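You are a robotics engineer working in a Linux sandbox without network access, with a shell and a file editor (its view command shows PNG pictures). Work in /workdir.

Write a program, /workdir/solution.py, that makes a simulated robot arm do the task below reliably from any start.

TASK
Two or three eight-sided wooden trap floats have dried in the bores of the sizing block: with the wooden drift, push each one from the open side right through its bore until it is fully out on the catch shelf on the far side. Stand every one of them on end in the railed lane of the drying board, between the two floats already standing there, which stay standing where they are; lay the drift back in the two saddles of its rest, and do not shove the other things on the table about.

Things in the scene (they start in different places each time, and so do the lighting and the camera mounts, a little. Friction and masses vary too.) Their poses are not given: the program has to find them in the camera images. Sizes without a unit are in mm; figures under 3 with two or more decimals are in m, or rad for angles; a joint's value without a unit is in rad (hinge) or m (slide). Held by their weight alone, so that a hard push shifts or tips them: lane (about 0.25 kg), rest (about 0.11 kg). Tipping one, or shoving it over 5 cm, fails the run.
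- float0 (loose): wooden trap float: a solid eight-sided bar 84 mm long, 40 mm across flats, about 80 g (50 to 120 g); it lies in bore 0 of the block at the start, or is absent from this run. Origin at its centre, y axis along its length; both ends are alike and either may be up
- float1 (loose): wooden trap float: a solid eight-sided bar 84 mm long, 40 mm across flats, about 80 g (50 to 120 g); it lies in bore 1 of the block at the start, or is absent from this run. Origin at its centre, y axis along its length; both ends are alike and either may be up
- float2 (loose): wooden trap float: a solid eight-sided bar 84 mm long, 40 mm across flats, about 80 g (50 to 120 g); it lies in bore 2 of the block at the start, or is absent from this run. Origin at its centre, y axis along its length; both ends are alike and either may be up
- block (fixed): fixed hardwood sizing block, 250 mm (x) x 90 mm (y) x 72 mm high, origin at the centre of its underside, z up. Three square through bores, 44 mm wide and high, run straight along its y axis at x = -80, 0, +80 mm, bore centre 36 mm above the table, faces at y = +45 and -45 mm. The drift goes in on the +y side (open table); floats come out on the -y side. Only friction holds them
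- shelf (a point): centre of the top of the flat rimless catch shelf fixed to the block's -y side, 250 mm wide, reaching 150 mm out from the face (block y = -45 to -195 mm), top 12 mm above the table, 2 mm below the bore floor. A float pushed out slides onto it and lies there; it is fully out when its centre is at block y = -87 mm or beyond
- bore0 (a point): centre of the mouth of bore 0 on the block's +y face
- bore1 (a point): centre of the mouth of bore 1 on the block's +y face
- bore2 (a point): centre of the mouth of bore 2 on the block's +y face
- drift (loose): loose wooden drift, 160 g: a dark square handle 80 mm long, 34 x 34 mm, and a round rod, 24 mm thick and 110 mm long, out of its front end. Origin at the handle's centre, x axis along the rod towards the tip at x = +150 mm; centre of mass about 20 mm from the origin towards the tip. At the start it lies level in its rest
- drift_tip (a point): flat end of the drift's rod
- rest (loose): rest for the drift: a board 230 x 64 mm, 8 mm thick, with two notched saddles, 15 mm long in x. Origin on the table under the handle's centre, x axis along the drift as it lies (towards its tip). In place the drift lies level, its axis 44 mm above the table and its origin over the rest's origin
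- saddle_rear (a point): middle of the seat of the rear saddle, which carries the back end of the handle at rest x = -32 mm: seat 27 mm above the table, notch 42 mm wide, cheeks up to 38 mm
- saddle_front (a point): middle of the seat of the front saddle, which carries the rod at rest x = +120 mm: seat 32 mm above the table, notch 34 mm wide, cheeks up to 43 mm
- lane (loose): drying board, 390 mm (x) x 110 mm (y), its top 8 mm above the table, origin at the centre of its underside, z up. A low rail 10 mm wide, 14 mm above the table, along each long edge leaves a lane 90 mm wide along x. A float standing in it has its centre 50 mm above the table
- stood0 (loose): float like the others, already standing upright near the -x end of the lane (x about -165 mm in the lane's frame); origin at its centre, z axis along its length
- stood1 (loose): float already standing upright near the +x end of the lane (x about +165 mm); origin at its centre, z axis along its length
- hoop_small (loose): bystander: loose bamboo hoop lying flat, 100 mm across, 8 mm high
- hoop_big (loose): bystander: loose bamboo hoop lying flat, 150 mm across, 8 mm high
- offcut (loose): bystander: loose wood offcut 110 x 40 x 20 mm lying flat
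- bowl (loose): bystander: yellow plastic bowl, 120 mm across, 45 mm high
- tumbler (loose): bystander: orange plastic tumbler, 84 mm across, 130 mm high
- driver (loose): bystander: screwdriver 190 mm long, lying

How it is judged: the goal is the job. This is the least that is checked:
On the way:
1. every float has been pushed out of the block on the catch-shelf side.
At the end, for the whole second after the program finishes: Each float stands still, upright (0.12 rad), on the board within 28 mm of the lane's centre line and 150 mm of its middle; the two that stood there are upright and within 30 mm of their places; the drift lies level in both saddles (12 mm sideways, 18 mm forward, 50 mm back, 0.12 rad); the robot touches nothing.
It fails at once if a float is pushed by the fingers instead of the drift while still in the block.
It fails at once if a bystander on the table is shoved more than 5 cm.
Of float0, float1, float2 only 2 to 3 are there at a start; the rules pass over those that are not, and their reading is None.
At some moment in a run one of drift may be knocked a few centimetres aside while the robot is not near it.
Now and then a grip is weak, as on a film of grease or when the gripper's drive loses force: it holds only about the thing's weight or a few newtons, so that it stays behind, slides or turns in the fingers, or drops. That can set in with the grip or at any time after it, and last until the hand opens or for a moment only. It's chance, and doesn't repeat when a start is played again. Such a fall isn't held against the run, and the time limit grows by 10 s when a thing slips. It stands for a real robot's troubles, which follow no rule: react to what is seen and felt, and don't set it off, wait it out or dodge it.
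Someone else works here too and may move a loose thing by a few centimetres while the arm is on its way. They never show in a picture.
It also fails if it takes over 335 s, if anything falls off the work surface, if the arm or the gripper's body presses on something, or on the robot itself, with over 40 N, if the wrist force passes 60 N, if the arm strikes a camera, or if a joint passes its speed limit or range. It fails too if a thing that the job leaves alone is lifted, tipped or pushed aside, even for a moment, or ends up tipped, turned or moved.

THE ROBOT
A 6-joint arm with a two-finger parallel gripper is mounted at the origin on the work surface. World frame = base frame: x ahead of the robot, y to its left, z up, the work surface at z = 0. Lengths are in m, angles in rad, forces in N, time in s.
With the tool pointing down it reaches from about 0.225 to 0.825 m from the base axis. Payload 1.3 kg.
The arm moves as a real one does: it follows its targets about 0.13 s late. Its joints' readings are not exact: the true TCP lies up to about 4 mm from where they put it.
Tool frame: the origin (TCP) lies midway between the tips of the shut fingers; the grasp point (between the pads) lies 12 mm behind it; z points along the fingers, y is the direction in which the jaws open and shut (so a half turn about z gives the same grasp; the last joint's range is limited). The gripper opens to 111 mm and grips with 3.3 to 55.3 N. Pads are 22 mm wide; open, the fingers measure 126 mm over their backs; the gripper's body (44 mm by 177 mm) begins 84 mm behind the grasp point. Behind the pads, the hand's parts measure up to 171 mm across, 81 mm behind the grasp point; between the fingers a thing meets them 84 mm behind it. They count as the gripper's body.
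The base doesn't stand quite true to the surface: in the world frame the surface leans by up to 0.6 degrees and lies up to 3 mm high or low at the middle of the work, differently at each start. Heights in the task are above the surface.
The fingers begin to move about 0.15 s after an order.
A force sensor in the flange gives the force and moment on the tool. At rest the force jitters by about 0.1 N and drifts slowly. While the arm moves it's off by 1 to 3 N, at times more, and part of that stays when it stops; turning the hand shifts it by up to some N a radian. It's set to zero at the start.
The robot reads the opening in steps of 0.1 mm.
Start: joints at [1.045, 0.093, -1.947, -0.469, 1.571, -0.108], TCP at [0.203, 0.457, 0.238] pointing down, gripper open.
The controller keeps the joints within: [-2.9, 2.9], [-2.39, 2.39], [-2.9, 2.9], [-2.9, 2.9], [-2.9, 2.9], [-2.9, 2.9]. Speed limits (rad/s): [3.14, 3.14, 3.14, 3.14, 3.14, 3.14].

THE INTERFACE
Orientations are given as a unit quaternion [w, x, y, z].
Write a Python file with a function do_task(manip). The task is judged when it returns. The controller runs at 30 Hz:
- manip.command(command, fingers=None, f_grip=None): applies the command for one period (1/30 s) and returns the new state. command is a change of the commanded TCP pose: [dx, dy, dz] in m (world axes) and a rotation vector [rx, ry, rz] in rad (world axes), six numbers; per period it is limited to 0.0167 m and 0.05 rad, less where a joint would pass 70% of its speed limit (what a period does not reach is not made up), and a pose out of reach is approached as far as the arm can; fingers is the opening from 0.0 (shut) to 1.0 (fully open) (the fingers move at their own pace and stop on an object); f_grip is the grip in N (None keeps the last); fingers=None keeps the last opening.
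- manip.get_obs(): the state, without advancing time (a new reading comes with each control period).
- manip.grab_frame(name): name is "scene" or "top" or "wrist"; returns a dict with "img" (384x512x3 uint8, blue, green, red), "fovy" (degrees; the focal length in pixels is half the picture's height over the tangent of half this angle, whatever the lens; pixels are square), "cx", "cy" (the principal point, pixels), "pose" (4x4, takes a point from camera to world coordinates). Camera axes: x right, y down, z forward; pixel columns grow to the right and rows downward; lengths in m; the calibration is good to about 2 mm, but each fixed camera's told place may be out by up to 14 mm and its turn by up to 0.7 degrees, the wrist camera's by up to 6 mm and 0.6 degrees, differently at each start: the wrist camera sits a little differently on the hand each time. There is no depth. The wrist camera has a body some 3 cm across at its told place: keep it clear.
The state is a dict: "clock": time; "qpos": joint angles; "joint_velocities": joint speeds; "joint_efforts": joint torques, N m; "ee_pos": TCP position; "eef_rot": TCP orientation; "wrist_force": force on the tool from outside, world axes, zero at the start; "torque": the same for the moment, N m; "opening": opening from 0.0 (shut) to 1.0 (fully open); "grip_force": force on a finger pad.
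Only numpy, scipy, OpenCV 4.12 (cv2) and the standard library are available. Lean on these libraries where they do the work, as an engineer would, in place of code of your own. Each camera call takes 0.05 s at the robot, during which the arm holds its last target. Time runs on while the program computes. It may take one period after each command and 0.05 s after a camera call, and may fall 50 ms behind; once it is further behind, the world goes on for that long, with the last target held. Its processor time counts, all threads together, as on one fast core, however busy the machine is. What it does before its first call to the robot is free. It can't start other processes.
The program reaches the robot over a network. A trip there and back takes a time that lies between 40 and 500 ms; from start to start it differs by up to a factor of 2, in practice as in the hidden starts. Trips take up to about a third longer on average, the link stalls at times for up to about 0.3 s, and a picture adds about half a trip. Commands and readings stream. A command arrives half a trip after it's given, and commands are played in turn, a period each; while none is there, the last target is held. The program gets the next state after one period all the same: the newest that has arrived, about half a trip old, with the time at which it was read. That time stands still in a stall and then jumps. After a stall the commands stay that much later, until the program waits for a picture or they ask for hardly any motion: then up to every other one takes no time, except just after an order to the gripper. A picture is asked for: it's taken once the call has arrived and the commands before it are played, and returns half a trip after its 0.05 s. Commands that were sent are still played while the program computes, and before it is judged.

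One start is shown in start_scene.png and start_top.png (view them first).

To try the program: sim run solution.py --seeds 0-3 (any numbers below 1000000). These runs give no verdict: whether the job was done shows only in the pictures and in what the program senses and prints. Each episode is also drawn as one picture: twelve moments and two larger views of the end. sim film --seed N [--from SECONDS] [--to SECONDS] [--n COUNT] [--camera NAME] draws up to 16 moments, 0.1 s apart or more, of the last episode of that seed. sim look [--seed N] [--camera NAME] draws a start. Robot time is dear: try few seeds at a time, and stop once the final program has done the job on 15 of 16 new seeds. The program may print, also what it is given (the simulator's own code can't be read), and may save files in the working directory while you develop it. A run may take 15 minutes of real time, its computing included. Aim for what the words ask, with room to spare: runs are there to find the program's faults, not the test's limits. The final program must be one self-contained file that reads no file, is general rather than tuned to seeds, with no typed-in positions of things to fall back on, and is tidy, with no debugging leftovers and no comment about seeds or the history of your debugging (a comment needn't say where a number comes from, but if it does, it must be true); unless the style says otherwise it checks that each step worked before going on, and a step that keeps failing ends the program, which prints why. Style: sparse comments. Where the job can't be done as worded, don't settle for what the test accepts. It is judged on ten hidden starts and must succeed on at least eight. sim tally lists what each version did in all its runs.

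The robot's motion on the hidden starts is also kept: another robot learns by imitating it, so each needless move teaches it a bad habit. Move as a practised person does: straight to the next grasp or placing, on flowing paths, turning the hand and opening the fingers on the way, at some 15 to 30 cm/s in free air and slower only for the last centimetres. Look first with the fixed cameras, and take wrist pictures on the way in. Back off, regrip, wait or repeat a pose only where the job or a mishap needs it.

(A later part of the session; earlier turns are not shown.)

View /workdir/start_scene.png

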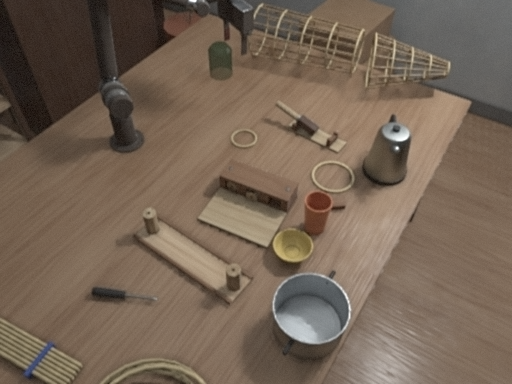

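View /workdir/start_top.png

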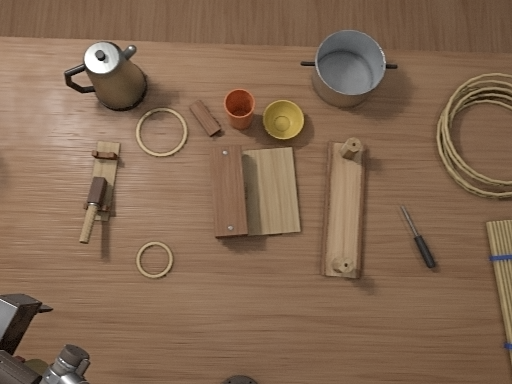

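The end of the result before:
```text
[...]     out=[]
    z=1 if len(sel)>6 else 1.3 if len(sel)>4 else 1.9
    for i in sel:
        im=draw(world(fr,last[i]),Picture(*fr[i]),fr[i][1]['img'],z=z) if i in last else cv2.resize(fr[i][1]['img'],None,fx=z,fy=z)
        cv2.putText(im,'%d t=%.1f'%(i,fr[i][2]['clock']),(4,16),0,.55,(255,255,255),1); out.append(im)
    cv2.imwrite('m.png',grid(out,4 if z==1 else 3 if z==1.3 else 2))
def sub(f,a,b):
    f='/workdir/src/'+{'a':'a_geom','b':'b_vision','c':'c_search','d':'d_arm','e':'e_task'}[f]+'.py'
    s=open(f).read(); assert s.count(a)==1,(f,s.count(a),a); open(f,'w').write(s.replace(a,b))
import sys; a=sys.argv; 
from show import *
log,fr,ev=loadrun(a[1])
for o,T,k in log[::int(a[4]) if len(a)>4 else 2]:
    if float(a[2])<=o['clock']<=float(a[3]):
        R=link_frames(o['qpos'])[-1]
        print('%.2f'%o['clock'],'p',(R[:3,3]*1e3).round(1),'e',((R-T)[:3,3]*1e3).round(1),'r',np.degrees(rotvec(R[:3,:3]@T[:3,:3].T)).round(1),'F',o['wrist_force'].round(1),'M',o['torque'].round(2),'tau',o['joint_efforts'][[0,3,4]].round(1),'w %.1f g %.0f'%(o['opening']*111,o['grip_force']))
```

```bash
cd /workdir && export OMP_NUM_THREADS=1 OPENBLAS_NUM_THREADS=1 && python3 show.py 203 | cut -c1-220; cat dbg.py util.py; sim tally
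```

View /workdir/m.png

```text
0.4 hand [(2, 'w')] 0.67   hand [0. 0. 0.] tz 0.0
0.6 block [(0, 't'), (1, 's')] 0.54/0.25 0.64/0.10 0.41/-0.33 0.28/0.19 0.32/-0.20   hand [0. 0. 0.] tz 0.3
0.7 lane [(0, 't'), (1, 's')] 0.46/0.25 0.42/0.24 0.46/0.25  d=[ 0.6 18.9  0. ] r=[ 0.   0.  -1.1] hand [ 0.  0. -0.] tz 0.5
0.7 stood0 [(0, 't'), (1, 's')] 0.65/0.15 0.66/0.14 0.17/0.03  d=[  0.  -18.   -3.6] r=[-3.5 -0.1 -0.1] hand [ 0.  0. -0.] tz 0.5
0.8 stood1 [(0, 't'), (1, 's')] 0.60/0.15 0.59/0.14 0.22/-0.23  d=[  0.  -12.5   1.6] r=[-11.9  -0.   -0.1] hand [0. 0. 0.] tz 0.5
0.9 drift [(0, 't'), (1, 's')] 0.58/0.67 0.57/0.66 0.32/0.43   hand [0. 0. 0.] tz 0.5
1.0 rest [(0, 't'), (1, 's')] 0.56/0.07 0.26/0.03 0.57/0.09 0.31/-0.27 0.57/0.08   hand [0. 0. 0.] tz 0.4
1.0 drift [(0, 't'), (1, 's')] 0.60  d=[-0.5 -0.4 -2.6] r=[-3.1 -0.5  0.3] hand [-0.  0.  0.] tz 0.4
1.0 drift [(0, 't'), (1, 's')] 0.58/0.67  d=[0.2 0.3 1.3] r=[ 3.5 -2.6  1.2] hand [-0.  0.  0.] tz 0.4
1.0 drift [(0, 't'), (1, 's')] 0.58/0.68  d=[ 0.  -0.2 -0. ] r=[ 0.  -0.1  0. ] hand [-0. -0.  0.] tz 0.4
2.7 block [(3, 'w')] 0.56/-0.00 0.52/0.00 0.39/-0.01  d=[-1.9 -7.1 -0. ] r=[ 0.  -0.  -0.3] hand [ 1.8  0.4 -0.7] tz 0.6
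2.8 rest [(3, 'w')] 0.59/0.05 0.24/0.02 0.16/0.02 0.11/-0.11  d=[ 0.7 -0.4  0. ] r=[-0.   0.  -0.7] hand [ 1.7  0.4 -0.8] tz 0.4
4.8 rest [(4, 'w')] 0.70/0.03 0.20/0.05 0.25/0.02 0.13/0.02  d=[ 0.4 -1.1 -0. ] r=[-0.  -0.   0.2] hand [ 0.1 -1.7 -0.4] tz 0.3
4.9 drift [(4, 'w')] 0.60/0.69 0.59/0.63 0.62/0.69 0.63/0.68  d=[-1.7 -1.3 -1.3] r=[ 0.2  1.1 -1.5] hand [-0.2 -1.5 -0.5] tz 0.2
4.9 drift [(4, 'w')] 0.62/0.69  d=[ 0.3 -0.2 -0.9] r=[-0.5  3.2 -0.1] hand [-0.2 -1.5 -0.5] tz 0.2
4.9 drift [(4, 'w')] 0.62/0.69  d=[ 0.1  0.  -0.1] r=[-0.  -0.1  0. ] hand [-0.2 -1.5 -0.6] tz 0.2
9.1 drift [(5, 'w')] 0.63/0.23 0.60/0.23  d=[ 0.7 -0.1 -0.8] r=[-0.1  0.1  0.2] hand [ 1.1  0.  -0.4] tz 0.2
11.1 drift [(6, 'w')] 0.57/0.21 0.58/0.21 0.55/0.19  d=[ 0.1 -0.1 -0.2] r=[-0.2  0.1  0. ] hand [ 0.9 -0.  -0.4] tz 0.2
11.1 block [(6, 'w')] 0.54  d=[-0.5 -2.  -0. ] r=[ 0.   0.  -0.1] hand [2.6 0.5 0.5] tz 0.7
14.8 drift [(7, 'w')] 0.61/0.21 0.60/0.19  d=[ 0.1 -0.  -0.4] r=[-0.2  0.2  0.1] hand [2.3 0.4 0.5] tz 0.7
14.8 block [(7, 'w')] 0.52  d=[-0.3 -0.2  0. ] r=[ 0. -0. -0.] hand [2.5 0.7 0.6] tz 0.7
17.9 drift [(9, 'w')] 0.55/0.17 0.59/0.17 0.60/0.18  d=[ 0.9 -0.1 -7.3] r=[ 0.  -2.2 -0. ] hand [-0.4  1.6  0.4] tz 0.7
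18.0 rest [(8, 't'), (9, 'w')] 0.63/0.11 0.62/0.11 0.41/0.14 0.17/0.08  d=[-3.5 -0.9 -0. ] r=[ 0.  -0.   0.1] hand [-1.2  2.  -0. ] tz 0.7
20.5 rest [(10, 'w')] 0.70/0.31 0.68/0.31 0.35/-0.00 0.41/0.00  d=[ 0.1 -0.1 -0. ] r=[-0.  -0.   0.2] hand [-1.1  1.9  0.3] tz 0.8
20.5 drift [(10, 'w')] 0.63/0.21 0.40/0.28 0.61/0.26 0.63/0.22  d=[-0.2  0.6  0.2] r=[ 0.7 -1.3 -0.2] hand [-1.3  1.7  0.4] tz 0.8
20.5 drift [(10, 'w')] 0.62/0.21  d=[ 0.2 -0.2 -0.1] r=[-0.7  1.2  0.1] hand [-1.3  1.7  0.5] tz 0.8
20.5 drift [(10, 'w')] 0.63/0.21  d=[-0.  0.  0.] r=[-0.  -0.1  0. ] hand [-1.3  1.7  0.5] tz 0.8
23.1 block [(11, 'w')] 0.68  d=[-0.1  0.1  0. ] r=[ 0.  -0.  -0.1] hand [0.1 0.7 0.9] tz 1.0
23.2 float0 [(11, 'w')] 0.58/0.34 0.59/0.34 0.42/0.23 0.50/0.22  d=[-2.   0.3 -0.1] r=[ 2.   0.7 -0.1] hand [0.2 0.7 1.1] tz 1.0
23.2 float0 [(11, 'w')] 0.55/0.34  d=[ 0.  -0.2  0. ] r=[-1.2 -0.5  0.1] hand [0.2 0.7 1.1] tz 1.0
23.2 float0 [(11, 'w')] 0.56/0.34  d=[-0.  0.  0.] r=[-0.   0.1  0. ] hand [0.1 0.7 1.1] tz 1.0
27.2 float0 [(13, 'w')] 0.40/0.17 0.41/0.18 0.40/0.18  d=[-1.  -0.2  0.7] r=[ 0.3 -0.1  0.1] hand [ 0.8  0.5 -0.1] tz 1.0
27.3 lane [(12, 's'), (13, 'w')] 0.58/0.15 0.56/0.14 0.54/0.17 0.51/0.14  d=[ 0.5 -2.6  0. ] r=[-0.  -0.  -0.2] hand [-3.1  0.6  0.8] tz 0.4
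30.0 float0 [(14, 'w')] 0.53/0.68 0.53/0.68 0.06/0.08 0.18/-0.11  d=[-0.2 -0.1 -4.1] r=[ 2.2 -0.  -0.3] hand [-2.4  0.6  1.1] tz 0.6
31.7 block [(15, 'w')] 0.64  d=[-0.1 -0.5  0. ] r=[-0. -0. -0.] hand [-0.1  1.   0.1] tz 0.7
31.8 float2 [(15, 'w')] 0.53/0.39 0.44/0.33 0.46/0.34 0.36/-0.07  d=[-5.8 -0.6 -0.3] r=[-1.7 -0.7 -1.5] hand [0.2 1.  0.4] tz 0.7
31.8 float2 [(15, 'w')] 0.51/0.40  d=[-0.3  0.   0.3] r=[2.3 0.6 0.8] hand [0.2 1.  0.4] tz 0.7
31.8 float2 [(15, 'w')] 0.50/0.41  d=[-0. -0.  0.] r=[-0. -0.  0.] hand [0.2 1.  0.4] tz 0.7
35.5 float2 [(17, 'w')] 0.56/0.24 0.56/0.24 0.56/0.24  d=[-3.8  0.3 -1.3] r=[ 0.  -0.  -0.1] hand [ 0.3  0.7 -0.1] tz 0.7
35.6 lane [(16, 's'), (17, 'w')] 0.59/0.12 0.56/0.12 0.47/0.06 0.46/0.09  d=[-0.  -0.7  0. ] r=[-0.  -0.   0.1] hand [-2.4  0.8  0.2] tz 0.3
35.7 float0 [(16, 's'), (17, 'w')] 0.57/0.34 0.53/0.32 0.56/0.34 0.22/-0.11  d=[-0.6 -0.7  0.9] r=[-4.  -0.3  0.1] hand [-2.   1.1  1. ] tz 0.5
38.4 float2 [(18, 'w')] 0.58/0.71 0.54/0.59  d=[-0.4 -0.2  2.5] r=[-2.3 -0.2 -0.2] hand [-1.2  1.   1.7] tz 0.6
38.6 float0 [(19, 't'), (20, 's')] 0.51/0.38 0.58/0.40  d=[-0.  -2.   5.1] r=[-3.2  0.1  0.1] hand [-1.2  1.   1.6] tz 0.6
38.7 float2 [(19, 't'), (20, 's')] 0.55/0.44 0.59/0.45  d=[-0.  -0.9  3.9] r=[46.4  0.2 -0.1] hand [-1.2  1.   1.6] tz 0.6
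38.8 drift [(19, 't'), (20, 's')] 0.22/0.16 0.57/0.70 0.46/0.57 0.43/0.59  d=[12.1 17.  -0.1] r=[ 1.4 -1.  -2.6] hand [-1.2  1.   1.6] tz 0.6
38.8 drift [(19, 't'), (20, 's')] 0.55/0.65  d=[-0.4 -3.9  8.5] r=[-1.5  5.3  2.5] hand [-1.2  1.   1.6] tz 0.6
38.8 drift [(19, 't'), (20, 's')] 0.55/0.65  d=[-0.   0.   0.1] r=[-0. -0.  0.] hand [-1.2  1.   1.6] tz 0.6
42.1 rest [(21, 'w')] 0.65/0.06 0.71/0.18 0.19/0.11 0.38/-0.22  d=[ 7.5 12.1 -0. ] r=[-0.  -0.  -3.7] hand [-0.5 -1.  -0.4] tz 0.6
42.2 drift [(21, 'w')] 0.59/0.70 0.63/0.73 0.65/0.60 0.44/0.74  d=[  3.4   2.8 -26.3] r=[  0.7 -12.5  -2.7] hand [-0.5 -1.  -0.3] tz 0.6
45.3 drift [(23, 'w')] 0.32/0.10 0.55/0.19 0.58/0.08  d=[-6.5 -0.2 19. ] r=[ 0.  -1.5  0. ] hand [-0.5 -0.9 -0.3] tz 0.5
45.5 rest [(22, 't'), (23, 'w')] 0.69/0.18 0.66/0.19 0.21/0.18 0.50/0.11  d=[-0.   1.3 -0. ] r=[-0.  -0.   0.1] hand [-0.4  0.1 -0.1] tz 0.6
48.3 rest [(24, 'w')] 0.74/0.19 0.74/0.18 0.37/0.03 0.22/-0.04  d=[-0.3  0.3 -0. ] r=[ 0.  -0.  -0.2] hand [-0.5  0.1 -0.1] tz 0.6
48.4 drift [(24, 'w')] 0.61/0.20 0.67/0.22 0.66/0.21 0.64/0.21  d=[ 17.7  -0.2 -16.2] r=[ -2.1 -10.9  -0. ] hand [-0.5  0.1 -0. ] tz 0.6
48.4 drift [(24, 'w')] 0.63/0.22  d=[-0.9  0.5  3. ] r=[ 2.1  2.8 -0.3] hand [-0.5  0.1  0. ] tz 0.6
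48.4 drift [(24, 'w')] 0.63/0.22  d=[ 0.  -0.  -0.2] r=[ 0.   0.1 -0. ] hand [-0.5  0.1  0. ] tz 0.6
49.1 rest [(25, 'w')] 0.69/0.13 0.69/0.13 0.69/0.13 0.17/-0.27  d=[ 0.4  0.  -0. ] r=[-0.  0. -0.] hand [-0.4  0.1 -0. ] tz 0.6
49.2 drift [(25, 'w')] 0.63/0.54 0.62/0.61 0.48/0.62 0.41/0.46  d=[ 0.3 -0.1 -0.6] r=[-0.1 -0.7  0.3] hand [-0.3  0.1 -0.1] tz 0.6
49.2 drift [(25, 'w')] 0.62/0.54  d=[-0.1  0.1  0.5] r=[ 0.2  0.7 -0.1] hand [-0.4  0.1 -0.1] tz 0.6
49.2 drift [(25, 'w')] 0.63/0.54  d=[ 0.1 -0.1 -0.1] r=[-0.1  0.1  0. ] hand [-0.4  0.1 -0.2] tz 0.6
52.1 drift [(27, 'w')] 0.40/0.16 0.58/0.14 0.52/0.16  d=[-3.8 -0.2 16. ] r=[0.1 0.4 0. ] hand [-0.3  0.1 -0.2] tz 0.5
52.3 rest [(26, 't'), (27, 'w')] 0.65/0.09 0.66/0.09 0.19/0.20 0.20/0.17  d=[0.1 0.3 0. ] r=[ 0.  -0.   0.2] hand [-0.7  0.7 -0.2] tz 0.6
55.0 rest [(28, 'w')] 0.73/0.31 0.73/0.31 0.34/0.06 0.73/0.31  d=[ 0.1  0.1 -0. ] r=[ 0.   0.  -0.2] hand [-0.7  0.7 -0.2] tz 0.6
55.1 drift [(28, 'w')] 0.54/0.34 0.64/0.36 0.56/0.34 0.43/0.27  d=[ 11.4   0.1 -20.7] r=[  1.5 -10.9   0.7] hand [-0.7  0.7 -0.1] tz 0.6
55.1 drift [(28, 'w')] 0.58/0.36  d=[-2.2  0.6  7.5] r=[-1.5  3.2 -0.6] hand [-0.7  0.7 -0.1] tz 0.6
55.1 drift [(28, 'w')] 0.58/0.36  d=[ 0.  -0.  -0.2] r=[-0.   0.2  0. ] hand [-0.7  0.7 -0.1] tz 0.6
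55.8 rest [(29, 'w')] 0.64/0.25 0.64/0.25 0.16/-0.10 0.65/0.25  d=[ 0.1 -0.1 -0. ] r=[-0.   0.   0.1] hand [-0.6  0.7 -0.1] tz 0.5
55.9 drift [(29, 'w')] 0.65/0.68 0.57/0.67 0.64/0.64 0.25/0.13  d=[-0.1 -0.1  0.2] r=[-1.  -0.9  0.3] hand [-0.6  0.7 -0.1] tz 0.5
55.9 drift [(29, 'w')] 0.62/0.64 FAIL d=[0. 0. 0.] r=[0. 0. 0.] hand [-0.6  0.7 -0.1] tz 0.5
58.9 drift [(31, 'w')] 0.45/0.17 0.59/0.18 0.59/0.17  d=[-4.  -0.1  8.9] r=[0.1 4.8 0.1] hand [-0.6  0.6 -0.2] tz 0.5
59.0 rest [(30, 't'), (31, 'w')] 0.65/0.18 0.65/0.18 0.41/0.15 0.22/0.17  d=[-0.2  0.2  0. ] r=[0.  0.  0.2] hand [-0.6  0.8 -0.1] tz 0.6
61.8 rest [(32, 'w')] 0.68/0.32 0.68/0.32 0.68/0.32 0.38/-0.02  d=[ 0. -0. -0.] r=[-0.  -0.  -0.2] hand [-0.5  0.8 -0.2] tz 0.5
61.8 drift [(32, 'w')] 0.64/0.42 0.50/0.44 0.65/0.43 0.44/0.36  d=[-0.6  0.9  0.1] r=[ 0.9 -1.9 -0.3] hand [-0.7  0.5 -0.2] tz 0.5
61.8 drift [(32, 'w')] 0.60/0.42 FAIL d=[0. 0. 0.] r=[0. 0. 0.] hand [-0.7  0.5 -0.2] tz 0.5
62.2 float0 [(33, 't'), (34, 's')] 0.61/0.35 0.59/0.36  d=[-0.   0.5  0.1] r=[3.  0.1 0.1] hand [-0.7  0.5 -0.2] tz 0.5
62.2 float2 [(33, 't'), (34, 's')] 0.59/0.27 0.59/0.37  d=[-0. -0.  0.] r=[-0.5  0.1  0. ] hand [-0.7  0.5 -0.2] tz 0.5
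62.3 drift [(33, 't'), (34, 's')] 0.46/0.51 0.49/0.49 0.42/0.39 0.36/0.22  d=[0.2 0.6 0.3] r=[ 0.2  0.8 -0.4] hand [-0.7  0.6 -0.2] tz 0.5
62.3 drift [(33, 't'), (34, 's')] 0.47/0.48  d=[-0.5  2.9 -0.4] r=[-1.1  1.1 -1.2] hand [-0.7  0.6 -0.2] tz 0.5
62.3 drift [(33, 't'), (34, 's')] 0.48/0.48  d=[-0.3 -0.1 -0.1] r=[ 0.  -0.  -0.1] hand [-0.7  0.6 -0.2] tz 0.5
from util import *
import time,sys
def build(parts='abc'):
    import glob
    return ''.join(open(f).read() for f in sorted(glob.glob('/workdir/src/*.py')) if f.split('/')[-1][0] in parts)
def draw(w,pic,img,names=None,z=3,crop=None):
    im=cv2.resize(img,None,fx=z,fy=z,interpolation=cv2.INTER_CUBIC)
    for n in names or list(w.shape)+(['hand'] if pic.camera=='wrist' else []):
        px,sp,_,_=w.edge_pieces(n,pic)
        for p,s in zip(px,sp):
            a=((p-.5*s+.5)*z-.5)*16;b=((p+.5*s+.5)*z-.5)*16
            cv2.line(im,tuple(int(v) for v in a),tuple(int(v) for v in b),(255,255,0) if n[:2] in('dr','fl','st') else (0,255,0),1,cv2.LINE_AA,4)
    if crop: im=im[int(crop[0]*z):int(crop[1]*z),int(crop[2]*z):int(crop[3]*z)]
    return im
import pickle,cv2,numpy as np
np.set_printoptions(precision=4,suppress=True,linewidth=160)
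def bp(f,u,v,z):
    F=192/np.tan(np.radians(f['fovy'])/2); P=f['pose']
    d=P[:3,:3]@np.array([(u-f['cx'])/F,(v-f['cy'])/F,1]); return P[:3,3]+d*(z-P[2,3])/d[2]
def load(s): return pickle.load(open(f'/workdir/data/start{s}.pkl','rb'))
def grid(a,n):
    a=list(a)
    while len(a)%n: a.append(np.zeros_like(a[0]))
    return np.vstack([np.hstack(a[i:i+n]) for i in range(0,len(a),n)])
version 1, probe0.py: 2 runs, on seeds 0-1; peak wrist force 0 N, highest fall 0 mm, largest shift of a thing to be left alone 0 mm
version 2, probe0.py: 16 runs, on seeds 0-15; peak wrist force 2 N, highest fall 0 mm, largest shift of a thing to be left alone 0 mm
version 3, probe1.py: 1 runs, on seeds 0; peak wrist force 3 N, highest fall 0 mm, largest shift of a thing to be left alone 0 mm
version 4, dev.py: 1 runs, on seeds 0; peak wrist force 27 N, highest fall 0 mm, largest shift of a thing to be left alone 0 mm
version 5, dev.py: 1 runs, on seeds 0; peak wrist force 3 N, highest fall 0 mm, largest shift of a thing to be left alone 0 mm
version 6, dev.py: 3 runs, on seeds 0,5,8; peak wrist force 21 N, highest fall 13 mm, largest shift of a thing to be left alone 0 mm
version 7, dev.py: 20 runs, on seeds 100-119; peak wrist force 3 N, highest fall 0 mm, largest shift of a thing to be left alone 0 mm
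version 8, dev.py: 5 runs, on seeds 8,200-203; peak wrist force 20 N, highest fall 3 mm, largest shift of a thing to be left alone 0 mm
The program as it stands hasn't run.
```

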